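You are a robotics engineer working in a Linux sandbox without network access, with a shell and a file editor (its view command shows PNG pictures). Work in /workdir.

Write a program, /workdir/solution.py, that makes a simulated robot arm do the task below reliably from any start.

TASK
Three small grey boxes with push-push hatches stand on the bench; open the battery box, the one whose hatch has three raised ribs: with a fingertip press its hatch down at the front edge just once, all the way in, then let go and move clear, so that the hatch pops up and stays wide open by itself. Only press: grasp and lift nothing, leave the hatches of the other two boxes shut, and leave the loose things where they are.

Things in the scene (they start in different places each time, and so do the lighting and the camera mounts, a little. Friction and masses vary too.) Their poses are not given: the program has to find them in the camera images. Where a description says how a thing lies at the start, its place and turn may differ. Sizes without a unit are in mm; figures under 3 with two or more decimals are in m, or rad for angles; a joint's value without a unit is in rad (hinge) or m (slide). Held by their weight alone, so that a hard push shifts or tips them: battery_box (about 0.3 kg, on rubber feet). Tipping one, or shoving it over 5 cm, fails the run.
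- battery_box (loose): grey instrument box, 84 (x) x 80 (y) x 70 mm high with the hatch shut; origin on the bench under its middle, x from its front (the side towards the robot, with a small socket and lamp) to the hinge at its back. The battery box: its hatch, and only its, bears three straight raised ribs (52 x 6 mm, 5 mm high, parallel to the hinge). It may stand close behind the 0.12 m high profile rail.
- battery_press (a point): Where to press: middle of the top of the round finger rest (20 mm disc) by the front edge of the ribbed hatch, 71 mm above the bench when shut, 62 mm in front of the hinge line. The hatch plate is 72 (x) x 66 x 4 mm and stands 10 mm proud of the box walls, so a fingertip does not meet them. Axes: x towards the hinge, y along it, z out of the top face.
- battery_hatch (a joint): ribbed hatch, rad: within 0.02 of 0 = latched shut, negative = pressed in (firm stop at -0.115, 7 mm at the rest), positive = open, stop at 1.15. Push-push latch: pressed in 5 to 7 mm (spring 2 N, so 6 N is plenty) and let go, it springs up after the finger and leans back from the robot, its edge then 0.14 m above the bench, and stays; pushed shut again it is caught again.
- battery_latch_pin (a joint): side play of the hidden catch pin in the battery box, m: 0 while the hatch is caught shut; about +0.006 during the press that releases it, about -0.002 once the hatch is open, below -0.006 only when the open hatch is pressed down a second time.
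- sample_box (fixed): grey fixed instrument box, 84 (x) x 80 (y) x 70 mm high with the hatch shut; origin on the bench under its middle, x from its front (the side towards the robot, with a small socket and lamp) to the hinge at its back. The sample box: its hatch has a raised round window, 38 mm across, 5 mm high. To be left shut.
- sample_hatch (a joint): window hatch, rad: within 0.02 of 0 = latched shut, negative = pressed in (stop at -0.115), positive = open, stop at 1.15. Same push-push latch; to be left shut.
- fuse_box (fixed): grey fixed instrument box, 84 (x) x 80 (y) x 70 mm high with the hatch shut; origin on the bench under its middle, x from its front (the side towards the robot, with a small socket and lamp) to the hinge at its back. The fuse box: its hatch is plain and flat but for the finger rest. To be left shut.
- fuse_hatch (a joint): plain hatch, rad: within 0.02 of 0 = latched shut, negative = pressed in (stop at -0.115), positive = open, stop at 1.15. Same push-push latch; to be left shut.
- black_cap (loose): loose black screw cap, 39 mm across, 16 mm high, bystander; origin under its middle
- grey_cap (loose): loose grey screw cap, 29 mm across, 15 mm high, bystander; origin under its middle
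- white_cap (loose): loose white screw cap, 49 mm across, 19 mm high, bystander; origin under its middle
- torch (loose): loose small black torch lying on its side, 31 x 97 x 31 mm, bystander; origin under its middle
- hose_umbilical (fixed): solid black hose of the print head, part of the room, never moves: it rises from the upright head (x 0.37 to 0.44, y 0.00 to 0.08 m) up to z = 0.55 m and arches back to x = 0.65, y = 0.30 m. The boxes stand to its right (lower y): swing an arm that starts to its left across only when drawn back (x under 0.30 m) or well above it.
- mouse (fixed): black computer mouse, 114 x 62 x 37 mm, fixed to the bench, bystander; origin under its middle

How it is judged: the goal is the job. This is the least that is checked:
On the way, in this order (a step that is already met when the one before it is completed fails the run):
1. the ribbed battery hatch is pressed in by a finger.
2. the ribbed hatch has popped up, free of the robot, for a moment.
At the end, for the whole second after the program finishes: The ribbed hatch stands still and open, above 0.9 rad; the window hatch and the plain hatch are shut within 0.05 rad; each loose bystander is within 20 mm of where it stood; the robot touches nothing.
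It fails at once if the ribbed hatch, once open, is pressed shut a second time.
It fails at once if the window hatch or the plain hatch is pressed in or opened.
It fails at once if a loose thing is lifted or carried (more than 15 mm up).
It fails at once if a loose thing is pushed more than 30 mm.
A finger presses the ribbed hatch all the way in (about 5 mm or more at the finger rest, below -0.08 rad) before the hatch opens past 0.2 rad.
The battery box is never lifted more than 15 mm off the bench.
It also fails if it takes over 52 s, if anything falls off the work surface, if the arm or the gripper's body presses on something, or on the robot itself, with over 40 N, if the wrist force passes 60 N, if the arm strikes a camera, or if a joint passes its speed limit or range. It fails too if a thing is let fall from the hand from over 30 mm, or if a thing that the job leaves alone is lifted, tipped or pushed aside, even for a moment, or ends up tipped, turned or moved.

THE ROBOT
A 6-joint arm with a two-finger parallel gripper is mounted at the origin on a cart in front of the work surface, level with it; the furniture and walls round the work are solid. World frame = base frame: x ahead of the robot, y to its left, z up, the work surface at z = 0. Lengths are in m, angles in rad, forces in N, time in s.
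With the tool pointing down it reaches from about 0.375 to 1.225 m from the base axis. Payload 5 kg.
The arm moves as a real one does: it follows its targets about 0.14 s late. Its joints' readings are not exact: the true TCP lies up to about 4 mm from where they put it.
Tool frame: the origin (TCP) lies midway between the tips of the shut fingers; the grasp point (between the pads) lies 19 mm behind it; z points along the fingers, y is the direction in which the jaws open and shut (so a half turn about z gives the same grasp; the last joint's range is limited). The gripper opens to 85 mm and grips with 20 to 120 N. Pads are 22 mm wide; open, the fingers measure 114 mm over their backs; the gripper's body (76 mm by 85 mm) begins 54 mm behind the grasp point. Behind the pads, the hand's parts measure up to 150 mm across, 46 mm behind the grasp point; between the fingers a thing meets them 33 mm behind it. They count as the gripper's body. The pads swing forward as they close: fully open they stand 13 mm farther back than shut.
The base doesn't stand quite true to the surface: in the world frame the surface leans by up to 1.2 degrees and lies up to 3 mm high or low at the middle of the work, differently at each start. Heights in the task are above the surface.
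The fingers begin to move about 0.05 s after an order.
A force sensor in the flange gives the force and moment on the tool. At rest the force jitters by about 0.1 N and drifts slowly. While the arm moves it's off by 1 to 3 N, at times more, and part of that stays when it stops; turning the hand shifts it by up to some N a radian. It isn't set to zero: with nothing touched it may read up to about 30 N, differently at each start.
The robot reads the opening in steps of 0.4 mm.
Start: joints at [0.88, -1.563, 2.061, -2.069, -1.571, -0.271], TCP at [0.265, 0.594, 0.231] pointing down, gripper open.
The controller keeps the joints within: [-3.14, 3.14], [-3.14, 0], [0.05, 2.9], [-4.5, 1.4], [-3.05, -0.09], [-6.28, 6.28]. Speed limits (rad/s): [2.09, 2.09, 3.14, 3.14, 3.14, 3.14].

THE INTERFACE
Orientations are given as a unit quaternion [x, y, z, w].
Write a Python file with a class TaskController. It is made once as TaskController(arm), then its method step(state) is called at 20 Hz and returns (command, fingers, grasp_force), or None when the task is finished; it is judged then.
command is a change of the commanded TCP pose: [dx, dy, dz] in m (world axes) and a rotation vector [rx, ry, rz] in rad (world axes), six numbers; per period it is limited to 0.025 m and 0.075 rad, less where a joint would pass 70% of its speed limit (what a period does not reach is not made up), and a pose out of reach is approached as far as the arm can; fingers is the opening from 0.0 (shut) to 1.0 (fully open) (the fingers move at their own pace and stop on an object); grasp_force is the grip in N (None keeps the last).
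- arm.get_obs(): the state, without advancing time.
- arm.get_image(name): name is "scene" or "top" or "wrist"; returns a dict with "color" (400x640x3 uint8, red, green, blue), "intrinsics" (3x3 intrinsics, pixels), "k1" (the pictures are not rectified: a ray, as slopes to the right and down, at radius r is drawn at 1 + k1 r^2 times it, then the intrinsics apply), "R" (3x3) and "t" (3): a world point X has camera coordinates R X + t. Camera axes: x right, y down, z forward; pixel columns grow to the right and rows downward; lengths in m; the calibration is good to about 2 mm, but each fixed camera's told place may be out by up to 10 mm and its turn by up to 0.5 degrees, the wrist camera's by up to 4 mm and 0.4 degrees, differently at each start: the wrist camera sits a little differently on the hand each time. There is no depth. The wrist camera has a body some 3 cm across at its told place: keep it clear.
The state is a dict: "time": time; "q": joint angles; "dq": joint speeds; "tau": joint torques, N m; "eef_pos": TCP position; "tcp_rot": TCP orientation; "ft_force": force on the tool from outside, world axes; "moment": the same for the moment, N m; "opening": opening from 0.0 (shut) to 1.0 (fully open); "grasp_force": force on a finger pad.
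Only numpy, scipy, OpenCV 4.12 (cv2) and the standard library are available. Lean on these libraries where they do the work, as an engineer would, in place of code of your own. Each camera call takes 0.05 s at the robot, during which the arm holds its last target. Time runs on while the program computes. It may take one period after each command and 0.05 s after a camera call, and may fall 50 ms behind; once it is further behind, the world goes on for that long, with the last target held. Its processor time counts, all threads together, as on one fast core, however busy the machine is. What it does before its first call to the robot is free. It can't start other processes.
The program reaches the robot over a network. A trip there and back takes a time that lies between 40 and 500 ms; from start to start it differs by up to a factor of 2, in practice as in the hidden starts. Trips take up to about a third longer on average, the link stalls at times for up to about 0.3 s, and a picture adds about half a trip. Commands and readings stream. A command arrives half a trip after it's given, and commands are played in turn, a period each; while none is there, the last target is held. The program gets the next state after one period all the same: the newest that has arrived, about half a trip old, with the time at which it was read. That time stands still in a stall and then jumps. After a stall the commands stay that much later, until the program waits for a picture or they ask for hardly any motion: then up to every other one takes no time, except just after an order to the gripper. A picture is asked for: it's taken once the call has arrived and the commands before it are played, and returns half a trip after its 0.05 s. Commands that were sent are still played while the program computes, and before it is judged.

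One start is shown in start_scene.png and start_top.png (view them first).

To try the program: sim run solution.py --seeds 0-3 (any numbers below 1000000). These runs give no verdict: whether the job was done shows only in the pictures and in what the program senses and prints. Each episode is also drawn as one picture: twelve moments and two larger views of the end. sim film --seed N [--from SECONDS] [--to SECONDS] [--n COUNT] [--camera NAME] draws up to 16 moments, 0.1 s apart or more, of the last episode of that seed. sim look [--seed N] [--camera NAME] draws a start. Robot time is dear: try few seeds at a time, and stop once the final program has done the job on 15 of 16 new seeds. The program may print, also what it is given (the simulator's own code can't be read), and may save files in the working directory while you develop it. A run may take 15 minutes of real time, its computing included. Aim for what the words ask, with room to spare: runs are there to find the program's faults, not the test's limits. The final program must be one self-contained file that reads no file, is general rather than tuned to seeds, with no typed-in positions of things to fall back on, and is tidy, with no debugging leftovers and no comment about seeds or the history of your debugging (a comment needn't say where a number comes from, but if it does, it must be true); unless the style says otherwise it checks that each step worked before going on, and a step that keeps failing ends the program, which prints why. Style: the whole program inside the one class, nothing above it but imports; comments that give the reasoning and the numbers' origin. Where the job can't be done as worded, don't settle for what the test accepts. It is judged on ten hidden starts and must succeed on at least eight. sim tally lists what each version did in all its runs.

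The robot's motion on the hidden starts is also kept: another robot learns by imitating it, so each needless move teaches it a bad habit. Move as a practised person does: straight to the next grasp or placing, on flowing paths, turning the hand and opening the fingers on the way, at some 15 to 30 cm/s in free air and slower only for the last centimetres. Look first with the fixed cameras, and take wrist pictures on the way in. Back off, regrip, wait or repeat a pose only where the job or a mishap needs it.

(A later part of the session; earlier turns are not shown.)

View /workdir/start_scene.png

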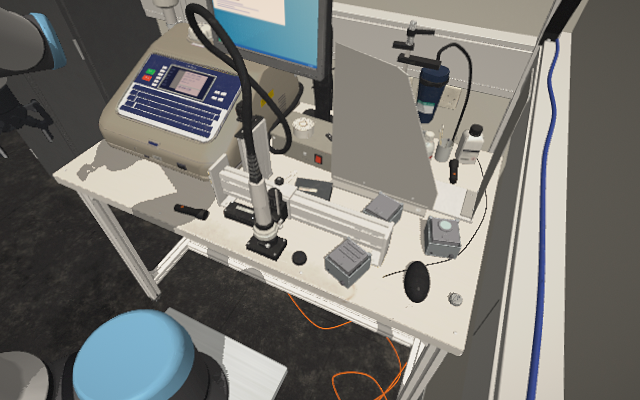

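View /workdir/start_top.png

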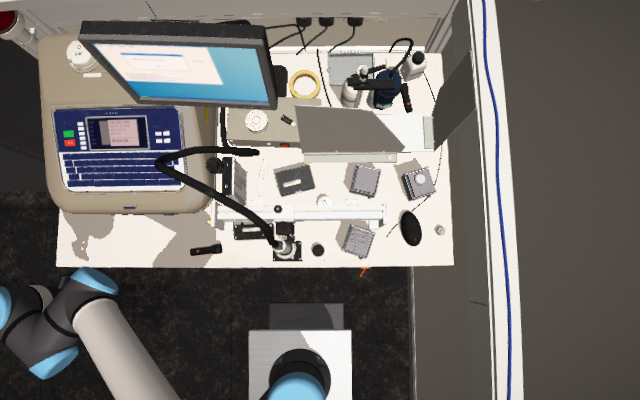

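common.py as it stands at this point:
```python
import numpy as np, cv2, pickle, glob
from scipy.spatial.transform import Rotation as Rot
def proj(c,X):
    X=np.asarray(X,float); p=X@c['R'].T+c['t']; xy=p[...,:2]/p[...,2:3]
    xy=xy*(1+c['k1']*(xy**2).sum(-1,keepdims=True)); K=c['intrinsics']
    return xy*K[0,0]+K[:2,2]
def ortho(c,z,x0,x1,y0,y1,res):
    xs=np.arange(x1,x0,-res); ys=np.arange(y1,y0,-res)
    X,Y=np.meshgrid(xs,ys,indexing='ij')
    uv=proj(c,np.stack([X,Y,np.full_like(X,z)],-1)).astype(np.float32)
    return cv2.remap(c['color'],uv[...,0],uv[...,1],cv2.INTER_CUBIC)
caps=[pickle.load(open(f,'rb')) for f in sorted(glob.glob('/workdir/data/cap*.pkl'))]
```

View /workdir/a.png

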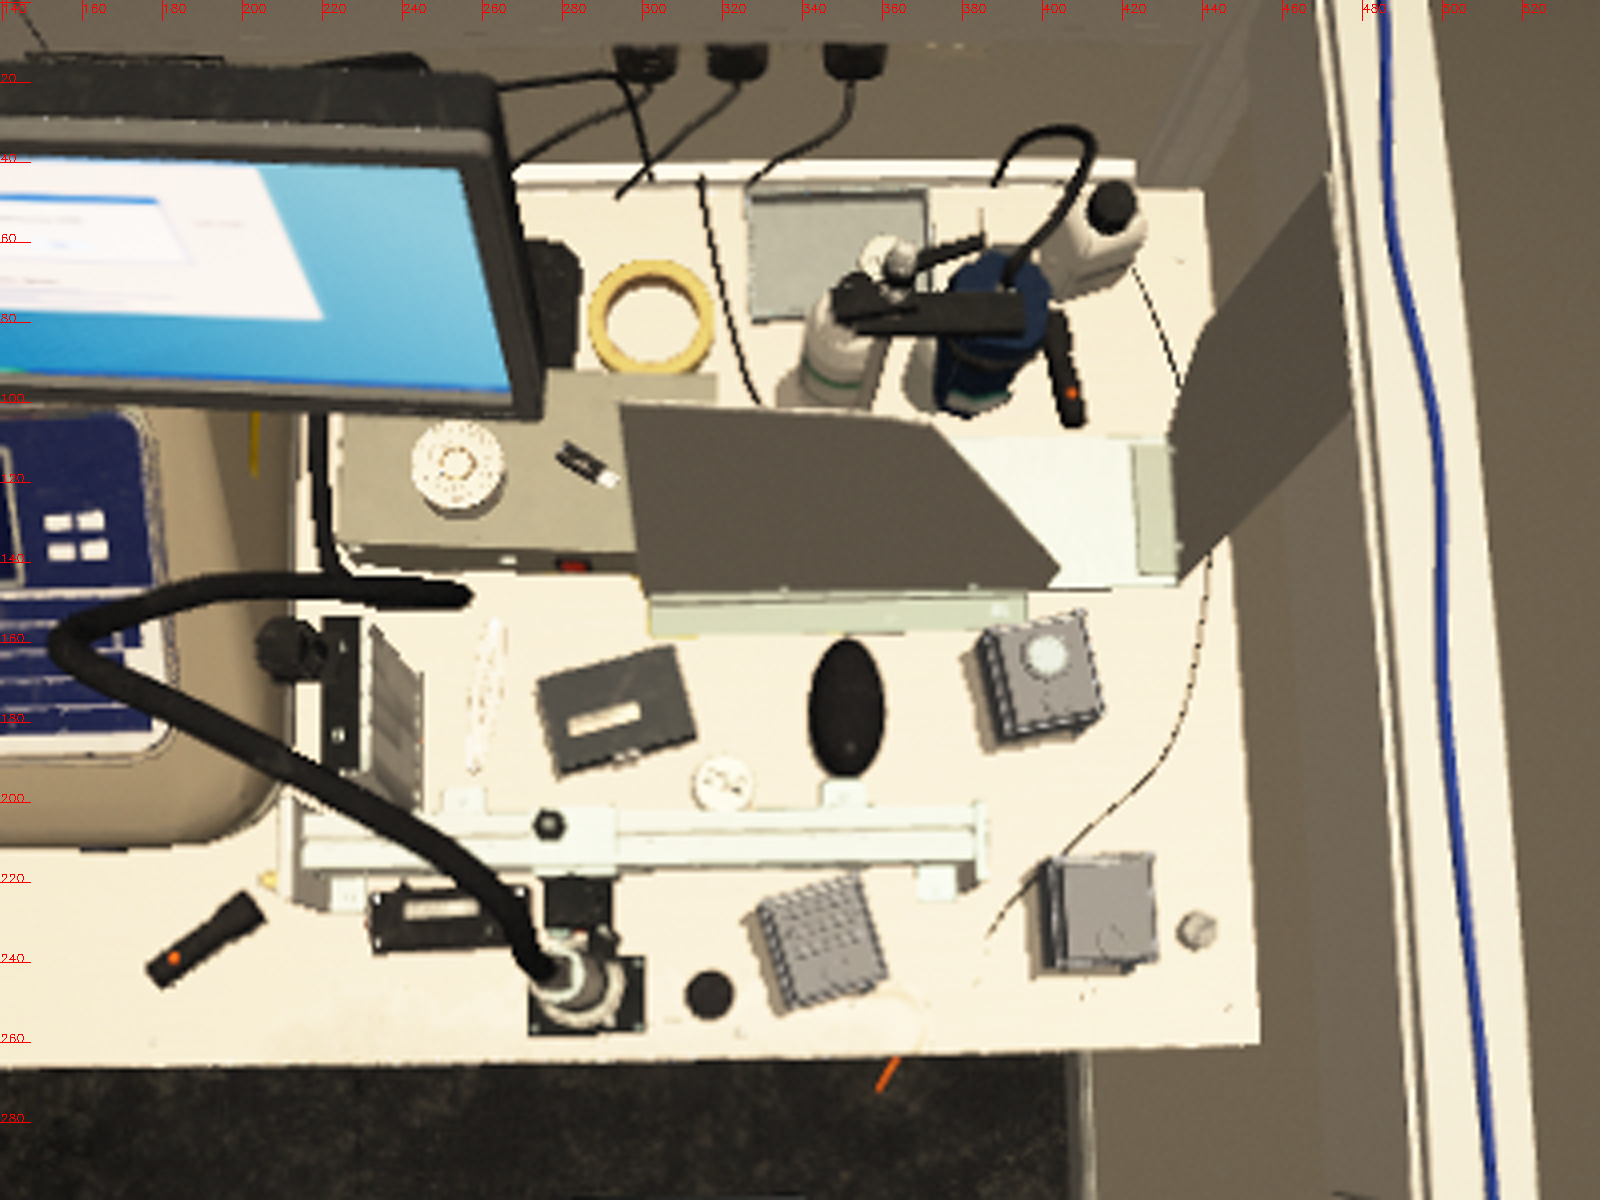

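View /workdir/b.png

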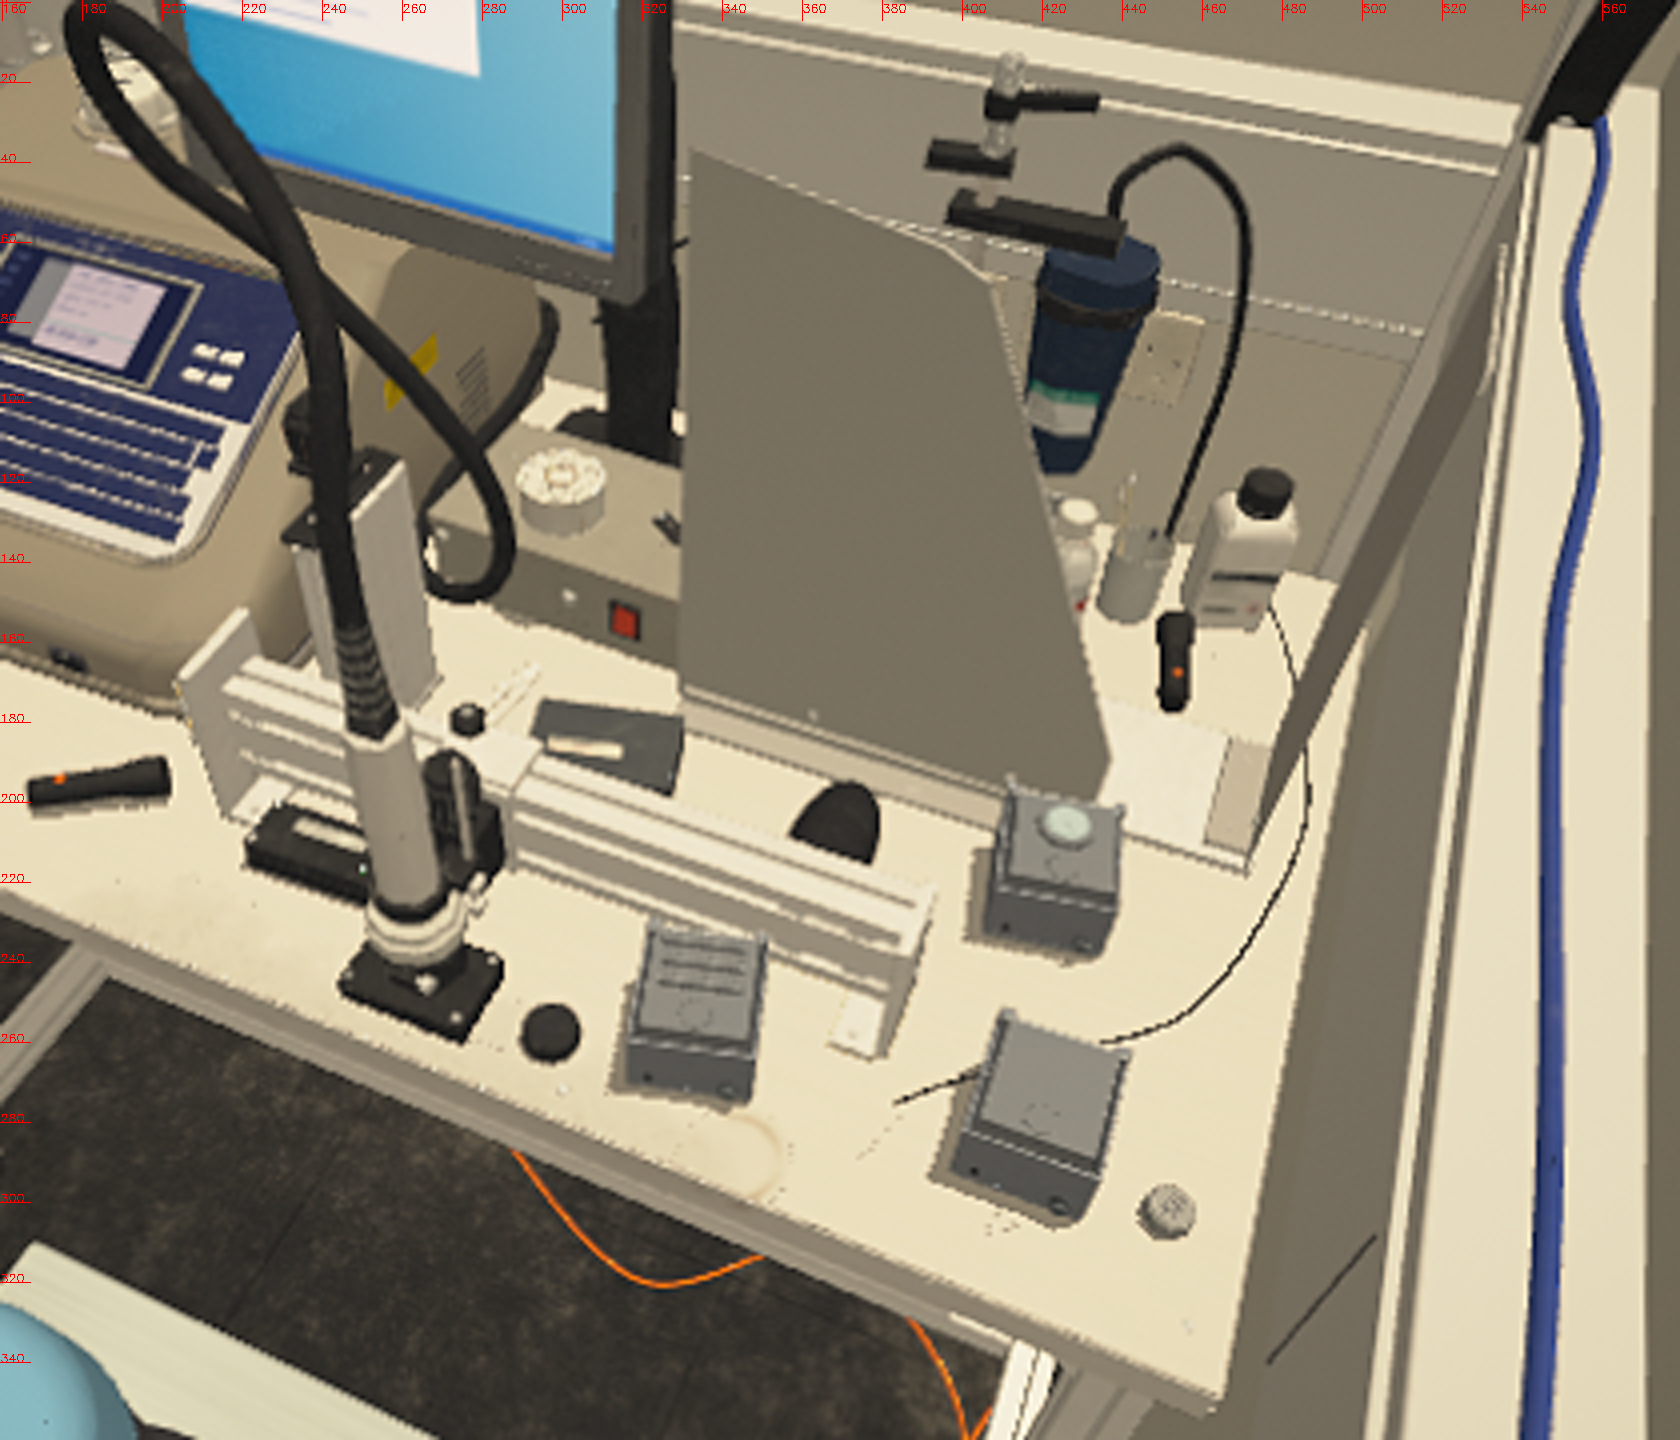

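```bash
cd /workdir; cat >> common.py <<'E'
def ray(c,uv):
    K=c['intrinsics']; d=(np.array(uv,float)-K[:2,2])/K[0,0]; x=d.copy()
    for _ in range(8): x=d/(1+c['k1']*(x@x))
    v=c['R'].T@np.r_[x,1]; return -c['R'].T@c['t'], v/np.linalg.norm(v)
def tri(obs):
    A=np.zeros((3,3));b=np.zeros(3)
    for c,uv in obs:
        o,v=ray(c,uv);M=np.eye(3)-np.outer(v,v);A+=M;b+=M@o
    return np.linalg.solve(A,b)
def onz(c,uv,z):
    o,v=ray(c,uv); return o+v*(z-o[2])/v[2]
DH=[(0.1807,0,np.pi/2),(0,-0.6127,0),(0,-0.57155,0),(0.17415,0,np.pi/2),(0.11985,0,-np.pi/2),(0.11655,0,0)]
def fk(q):
    T=np.diag([-1.,-1,1,1]);out=[]
    for th,(d,a,al) in zip(q,DH):
        c,s,ca,sa=np.cos(th),np.sin(th),np.cos(al),np.sin(al)
        T=T@np.array([[c,-s*ca,s*sa,a*c],[s,c*ca,-c*sa,a*s],[0,sa,ca,d],[0,0,0,1]]);out.append(T)
    return out
E
cat > v3.py <<'E'
from common import *
np.set_printoptions(precision=3,suppress=True)
d=caps[2]
T=lambda p:(140+p[0]/4-.5,p[1]/4-.5); S=lambda p:(160+p[0]/4-.5,p[1]/4-.5)
for n,a,b in [('sheet TL',(620,403),(692,148)),('sheet TR',(930,425),(945,245)),('sheet BR',(1060,570),(1112,760)),('rail end back',(985,803),(935,890)),('rail end front',(985,875),(905,950)),('head top',(560,975),(370,730)),('hose apex',(60,645),(90,10)),('sheet2 bot',(1180,582),(1248,872)),('wall',(1325,175),(1505,245))]:
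    print(n,tri([(d['top'],T(a)),(d['scene'],S(b))]))
for p in [(1260,1045),(1200,190)]: print(onz(d['top'],T(p),0))
for z in (0.3,0.5,0.6): print(z,onz(d['top'],T((1385,800)),z),onz(d['scene'],S((1490,1000)),z))
F=fk(d['st']['q']); print(F[-1], d['st']['eef_pos'])
E
python3 v3.py
```

```text
sheet TL [ 0.713 -0.005  0.438]
sheet TR [ 0.697 -0.168  0.427]
sheet BR [ 0.704 -0.323  0.079]
rail end back [ 0.523 -0.251  0.115]
rail end front [ 0.47  -0.248  0.121]
head top [0.403 0.048 0.244]
hose apex [0.569 0.271 0.521]
sheet2 bot [ 0.71  -0.434  0.006]
wall [ 0.869 -0.431  0.391]
[ 0.338 -0.475  0.   ]
[ 1.048 -0.468  0.   ]
0.3 [ 0.497 -0.467  0.3  ] [ 0.424 -0.501  0.3  ]
0.5 [ 0.475 -0.387  0.5  ] [ 0.256 -0.435  0.5  ]
0.6 [ 0.464 -0.347  0.6  ] [ 0.172 -0.402  0.6  ]
[[ 0.913 -0.408  0.     0.265]
 [-0.408 -0.913  0.     0.594]
 [ 0.    -0.    -1.     0.404]
 [ 0.     0.     0.     1.   ]] [0.265 0.594 0.231]
```

```bash
cd /workdir; cat > v4.py <<'E'
from common import *
from scipy.interpolate import BSpline
from scipy.optimize import least_squares
np.set_printoptions(precision=3,suppress=True,linewidth=150)
d=caps[2]
T=lambda p:(140+p[0]/4-.5,p[1]/4-.5); S=lambda p:(160+p[0]/4-.5,p[1]/4-.5)
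top=np.array([(560,975),(530,945),(505,905),(430,845),(300,778),(180,715),(90,672),(60,645)],float)
top=np.vstack([np.linspace(a,b,30) for a,b in zip(top,top[1:])])
hose=[]
for p in [(370,730),(352,620),(335,500),(325,380),(300,270),(240,160),(170,70),(110,10)]:
    best=min(((np.linalg.norm(proj(d['scene'],X:=tri([(d['top'],T(t)),(d['scene'],S(p))]))-S(p)),tuple(X)) for t in top));hose.append(best[1]);print(np.array(best[1]),best[0])
hose=np.array([(0.403,0.045,0.0)]+hose); hose=np.vstack([np.linspace(a,b,20) for a,b in zip(hose,hose[1:])])
def ik(p,q0):
    f=lambda q:(lambda T:np.r_[T[:3,3]+0.173*T[:3,2]-p,T[:2,2],q[5]])(fk(q)[-1])
    return least_squares(f,q0).x
for tgt in [(0.57,-0.10),(0.6,-0.35),(0.375,-0.13),(0.37,-0.41)]:
  x,y=tgt
  P=np.array([(0.265,0.594,0.231),(0.28,0.3,0.27),(0.28,0.02,0.28),(0.28,-0.14,0.28),(x,min(y,-0.17),0.28),(x,y,0.19)])
  k=3;n=len(P);sp=BSpline(np.r_[[0]*k,np.linspace(0,1,n-k+1),[1]*k],P,k)
  pts=np.vstack([sp(np.linspace(0,1,60)),np.linspace((x,y,0.18),(x,y,0.06),5)]);q=d['st']['q'];qs=[];cl=[]
  for p in pts:
    q=ik(p,q);qs.append(q);F=fk(q)
    w2=np.linspace(F[3][:3,3]-0.03*F[3][:3,2],F[4][:3,3],8); w3=np.linspace(F[4][:3,3]+[0,0,.03],p+[0,0,.15],8); h=np.linspace(p+[0,0,.15],p+[0,0,.05],5)
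    D=lambda A:np.linalg.norm(A[:,None]-hose,axis=2).min()-0.015
    cl.append((D(w2)-.05,D(w3)-.05,D(h)-.07))
  qs=np.array(qs);ds=np.linalg.norm(np.diff(pts,axis=0),axis=1)
  print(tgt,'len',ds.sum(),'clear',np.min(cl,0),'max dq/ds',(abs(np.diff(qs,axis=0))/ds[:,None]).max(0),'q',qs.min(0),qs.max(0),'xmax@y>-.02',pts[pts[:,1]>-0.02,0].max())
E
python3 v4.py
```

```text
[0.453 0.091 0.176] 2.354046498680149
[0.447 0.08  0.277] 2.2458582807972753
[0.441 0.069 0.367] 2.4654409896170364
[0.438 0.06  0.442] 3.5628778596263975
[0.433 0.055 0.501] 2.623961228075065
[0.454 0.085 0.534] 0.018616178261622797
[0.482 0.137 0.55 ] 0.026122469697174782
[0.51  0.188 0.556] 0.08628026521798332
(0.57, -0.1) len 1.1527800806344477 clear [0.022 0.088 0.073] max dq/ds [4.002 2.658 1.316 2.401 0.    0.   ] q [-0.854 -2.448  2.061 -2.45  -1.571  0.   ] [ 0.88  -1.461  2.455 -1.578 -1.571  0.   ] xmax@y>-.02 0.28242126751031027
(0.6, -0.35) len 1.25586040518387 clear [0.102 0.088 0.073] max dq/ds [4.002 2.38  1.316 1.98  0.    0.   ] q [-0.894 -2.448  2.011 -2.399 -1.571  0.   ] [ 0.88  -1.296  2.455 -1.578 -1.571  0.   ] xmax@y>-.02 0.2826717434596527
(0.375, -0.13) len 0.999995890773639 clear [0.102 0.088 0.073] max dq/ds [4.002 2.707 1.434 3.469 0.    0.   ] q [-0.94  -2.45   2.061 -2.414 -1.571  0.   ] [ 0.88  -1.563  2.65  -1.577 -1.571  0.   ] xmax@y>-.02 0.2807931738395844
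(0.37, -0.41) len 1.1905718238638492 clear [0.102 0.088 0.073] max dq/ds [4.002 2.013 1.316 2.522 0.    0.   ] q [-1.157 -2.45   2.061 -2.456 -1.571  0.   ] [ 0.88  -1.502  2.456 -1.577 -1.571  0.   ] xmax@y>-.02 0.28075142784802737
```

```bash
cd /workdir; cat > exp.py <<'E'
import numpy as np, pickle
from scipy.interpolate import BSpline
from scipy.spatial.transform import Rotation as Rot, Slerp
class TaskController:
    def __init__(s, arm):
        s.arm=arm; s.g=s.run(); s.log=[]; s.pics=[]
    def step(s, st):
        s.st=st; r=next(s.g,None)
        s.log.append((st,s.p.copy()))
        if r is None: pickle.dump((s.log,s.pics),open('/workdir/data/exp.pkl','wb'))
        return r
    def go(s,p,R):
        c=np.r_[p-s.p,(R*s.R.inv()).as_rotvec()]; s.p=np.array(p); s.R=R
        return c,0.0,20
    def pic(s,n='wrist'): s.pics.append((s.arm.get_image(n),s.arm.get_obs()))
    def path(s,P,R,v,v0=0,v1=0):
        P=np.vstack([s.p,P]);n=len(P);k=min(3,n-1)
        pts=BSpline(np.r_[[0]*k,np.linspace(0,1,n-k+1),[1]*k],P,k)(np.linspace(0,1,300))
        L=np.r_[0,np.cumsum(np.linalg.norm(np.diff(pts,axis=0),axis=1))];sl=Slerp([0,1],Rot.concatenate([s.R,R]))
        a=0;u=v0
        while a<L[-1]:
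            u=min(v,u+0.03,np.sqrt(v1**2+1.2*(L[-1]-a)));a=min(L[-1],a+u*.05);f=a/L[-1]
            yield s.go(np.array([np.interp(a,L,c) for c in pts.T]),sl(f*f*(3-2*f)))
    def wait(s,n):
        for _ in range(n): yield s.go(s.p,s.R)
    def run(s):
        s.p=s.st['eef_pos'].copy(); s.R=Rot.from_quat(s.st['tcp_rot'])
        x,y=0.395,-0.155
        R=Rot.from_euler('z',np.pi+0.2)*Rot.from_euler('x',np.pi)
        yield from s.path([(0.28,0.3,0.27),(0.28,0.02,0.28),(0.28,-0.14,0.28),(x-.02,-0.17,0.28),(x-.02,y,0.19)],R,0.28,0,0.08)
        s.pic(); yield from s.wait(12); s.pic()
        yield from s.path([(x-.02,y,0.13)],R,0.2); yield from s.wait(10); s.pic()
        R=Rot.from_euler('z',np.pi)*Rot.from_euler('x',np.pi)
        yield from s.path([(x,-0.2,0.22),(0.45,-0.3,0.2)],R,0.2); yield from s.wait(10); s.pic()
        yield from s.path([(0.58,-0.3,0.19)],R,0.2); yield from s.wait(10); s.pic();s.pic('top');s.pic('scene')
E
sim run exp.py --seeds 2; cat > v5.py <<'E'
from common import *
np.set_printoptions(precision=4,suppress=True,linewidth=170)
log,pics=pickle.load(open('data/exp.pkl','rb'))
for st,p in log[::5]: print('%.2f'%st['time'],p,st['eef_pos'],st['ft_force'].round(1),st['dq'].round(2),round(st['opening'],2))
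for i,(c,st) in enumerate(pics): cv2.imwrite(f'w{i}.png',cv2.resize(c['color'][...,::-1],None,fx=2.5,fy=2.5,interpolation=cv2.INTER_CUBIC)); print(-c['R'].T@c['t'],st['eef_pos'])
E
python3 v5.py
```

```text
seed 2: ran (10.86 s)
  peaks (forces smoothed over 0.04 s; joint_speed as a share of its limit): {'wrist_N': 2.06, 'joint_speed': 0.68}
seed 2 drawn, picture: /workdir/pics/film_17_2.png
1 run
0.00 [0.265  0.5921 0.2315] [0.2649 0.5936 0.2313] [ -0.5  -4.1 -16.5] [-0. -0.  0.  0.  0. -0.] 1.0
0.21 [0.2665 0.5624 0.2354] [0.2651 0.5914 0.2316] [ -0.8  -3.1 -16.7] [-0.04 -0.07  0.06  0.01  0.   -0.05] 0.84
0.45 [0.2695 0.4989 0.2433] [0.2665 0.5656 0.235 ] [ -0.   -3.5 -17.7] [-0.21 -0.29  0.23  0.06  0.   -0.3 ] 0.43
0.70 [0.2725 0.4295 0.2514] [0.2697 0.5062 0.2427] [  1.2  -3.  -15.8] [-0.37 -0.47  0.32  0.14  0.   -0.75] 0.0
0.96 [0.2751 0.3599 0.2587] [0.2729 0.4348 0.2512] [ -0.6  -3.5 -14.4] [-0.47 -0.49  0.29  0.21  0.   -1.1 ] 0.0
1.21 [0.2772 0.2902 0.2651] [0.2756 0.3652 0.2586] [ -2.4  -4.5 -16.3] [-0.58 -0.51  0.24  0.27 -0.   -1.39] 0.0
1.45 [0.2788 0.2205 0.2704] [0.2777 0.2999 0.2646] [ -0.   -2.4 -18.7] [-0.7  -0.51  0.19  0.32  0.   -1.64] 0.0
1.71 [0.2797 0.1506 0.2744] [0.2795 0.2279 0.2703] [  1.1  -3.1 -18.4] [-0.87 -0.48  0.13  0.35 -0.   -1.9 ] 0.0
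1.95 [0.28   0.0806 0.277 ] [0.2805 0.1604 0.2742] [ -3.   -1.9 -16.7] [-1.02 -0.41  0.09  0.32  0.   -2.07] 0.0
2.20 [0.2802 0.0106 0.2787] [0.2809 0.0906 0.2769] [ -1.2  -0.2 -18. ] [-1.11 -0.27  0.04  0.23 -0.   -2.13] 0.0
2.46 [ 0.2837 -0.0592  0.2798] [0.2812 0.0185 0.2786] [ -2.5  -2.8 -17.4] [-1.03 -0.05 -0.    0.05 -0.   -1.96] 0.0
2.70 [ 0.3065 -0.1245  0.28  ] [ 0.2842 -0.0487  0.2797] [ -2.7  -2.2 -17. ] [-0.73  0.24 -0.05 -0.19 -0.   -1.53] 0.0
2.96 [ 0.3584 -0.1597  0.2585] [ 0.3044 -0.1165  0.2804] [ -3.5  -3.  -15.9] [-0.07  0.64 -0.18 -0.47 -0.   -0.67] 0.0
3.21 [ 0.3747 -0.157   0.2024] [ 0.3517 -0.1563  0.2619] [ -1.7  -4.4 -15. ] [ 0.26  0.6   0.1  -0.69  0.   -0.09] 0.0
3.67 [ 0.375 -0.155  0.19 ] [ 0.3747 -0.155   0.1912] [ -2.1  -2.7 -16.2] [ 0.01  0.02  0.02 -0.05 -0.    0.  ] 0.0
3.91 [ 0.375 -0.155  0.19 ] [ 0.375 -0.155  0.19 ] [ -2.2  -2.1 -15.8] [-0.  0.  0. -0.  0. -0.] 0.0
4.16 [ 0.375  -0.155   0.1885] [ 0.375 -0.155  0.19 ] [ -2.5  -1.9 -15.5] [-0.  0.  0. -0.  0.  0.] 0.0
4.62 [ 0.375  -0.155   0.1585] [ 0.3751 -0.1551  0.188 ] [ -2.2  -2.6 -15. ] [-0.    0.05  0.06 -0.11 -0.   -0.  ] 0.0
4.87 [ 0.375 -0.155  0.13 ] [ 0.3753 -0.1553  0.1624] [ -1.8  -1.9 -16. ] [ 0.    0.23  0.21 -0.44  0.   -0.  ] 0.0
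5.12 [ 0.375 -0.155  0.13 ] [ 0.3749 -0.1549  0.1332] [ -2.3  -2.7 -17.6] [ 0.    0.07  0.06 -0.13  0.   -0.  ] 0.0
5.38 [ 0.375 -0.155  0.13 ] [ 0.375  -0.155   0.1301] [ -2.4  -1.6 -16. ] [ 0.    0.    0.   -0.01  0.    0.  ] 0.0
5.82 [ 0.38   -0.1659  0.149 ] [ 0.375  -0.1552  0.1304] [ -2.4  -1.7 -16.6] [-0.01 -0.01 -0.02  0.04 -0.   -0.01] 0.0
6.07 [ 0.3954 -0.1975  0.1828] [ 0.3791 -0.164   0.1456] [ -3.9  -1.1 -16.3] [-0.06 -0.02 -0.23  0.25  0.    0.02] 0.0
6.33 [ 0.4167 -0.2385  0.2009] [ 0.3938 -0.1939  0.1789] [ -2.6  -0.7 -16.7] [-0.09  0.16 -0.32  0.16 -0.    0.18] 0.0
6.58 [ 0.4401 -0.282   0.2028] [ 0.4145 -0.2338  0.1991] [ -1.1  -1.9 -17.9] [-0.08  0.31 -0.29 -0.01 -0.    0.2 ] 0.0
6.83 [ 0.45 -0.3   0.2 ] [ 0.4373 -0.2765  0.2029] [  0.   -1.9 -15.6] [-0.06  0.32 -0.22 -0.1  -0.    0.07] 0.0
7.07 [ 0.45 -0.3   0.2 ] [ 0.449  -0.2982  0.2003] [ -1.9  -2.2 -16.6] [-0.01  0.05 -0.03 -0.02 -0.   -0.  ] 0.0
7.32 [ 0.4515 -0.3     0.1999] [ 0.45   -0.2999  0.2   ] [ -2.9  -1.6 -16.4] [-0.  0. -0. -0.  0.  0.] 0.0
7.77 [ 0.4814 -0.3     0.1976] [ 0.4518 -0.3     0.1999] [ -3.7  -1.4 -16.6] [ 0.06  0.06 -0.04 -0.02 -0.    0.06] 0.0
8.02 [ 0.5313 -0.3     0.1937] [ 0.4779 -0.3001  0.198 ] [ -2.9  -2.  -15.5] [ 0.24  0.28 -0.22 -0.06  0.    0.24] 0.0
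8.27 [ 0.5741 -0.3     0.1905] [ 0.5241 -0.3003  0.1945] [ -3.1  -2.  -17.1] [ 0.24  0.31 -0.27 -0.04  0.    0.24] 0.0
8.52 [ 0.58 -0.3   0.19] [ 0.5678 -0.3002  0.1911] [ -1.3  -2.8 -16.3] [ 0.14  0.19 -0.18 -0.01 -0.    0.14] 0.0
8.78 [ 0.58 -0.3   0.19] [ 0.5796 -0.3     0.19  ] [ -1.9  -2.4 -16.7] [ 0.01  0.01 -0.01 -0.    0.    0.01] 0.0
[ 0.3009 -0.1676  0.3511] [ 0.3744 -0.1557  0.1958]
[ 0.3027 -0.1653  0.3324] [ 0.375 -0.155  0.19 ]
[ 0.3027 -0.1653  0.2724] [ 0.375 -0.155  0.13 ]
[ 0.3771 -0.2957  0.3423] [ 0.45 -0.3   0.2 ]
[ 0.5071 -0.2958  0.3323] [ 0.58 -0.3   0.19]
[ 0.3415 -0.0705  1.396 ] [ 0.58 -0.3   0.19]
[-0.0672 -0.3524  0.8257] [ 0.58 -0.3   0.19]
```

View /workdir/pics/film_17_2.png

View /workdir/w0.png

View /workdir/w2.png

View /workdir/w4.png

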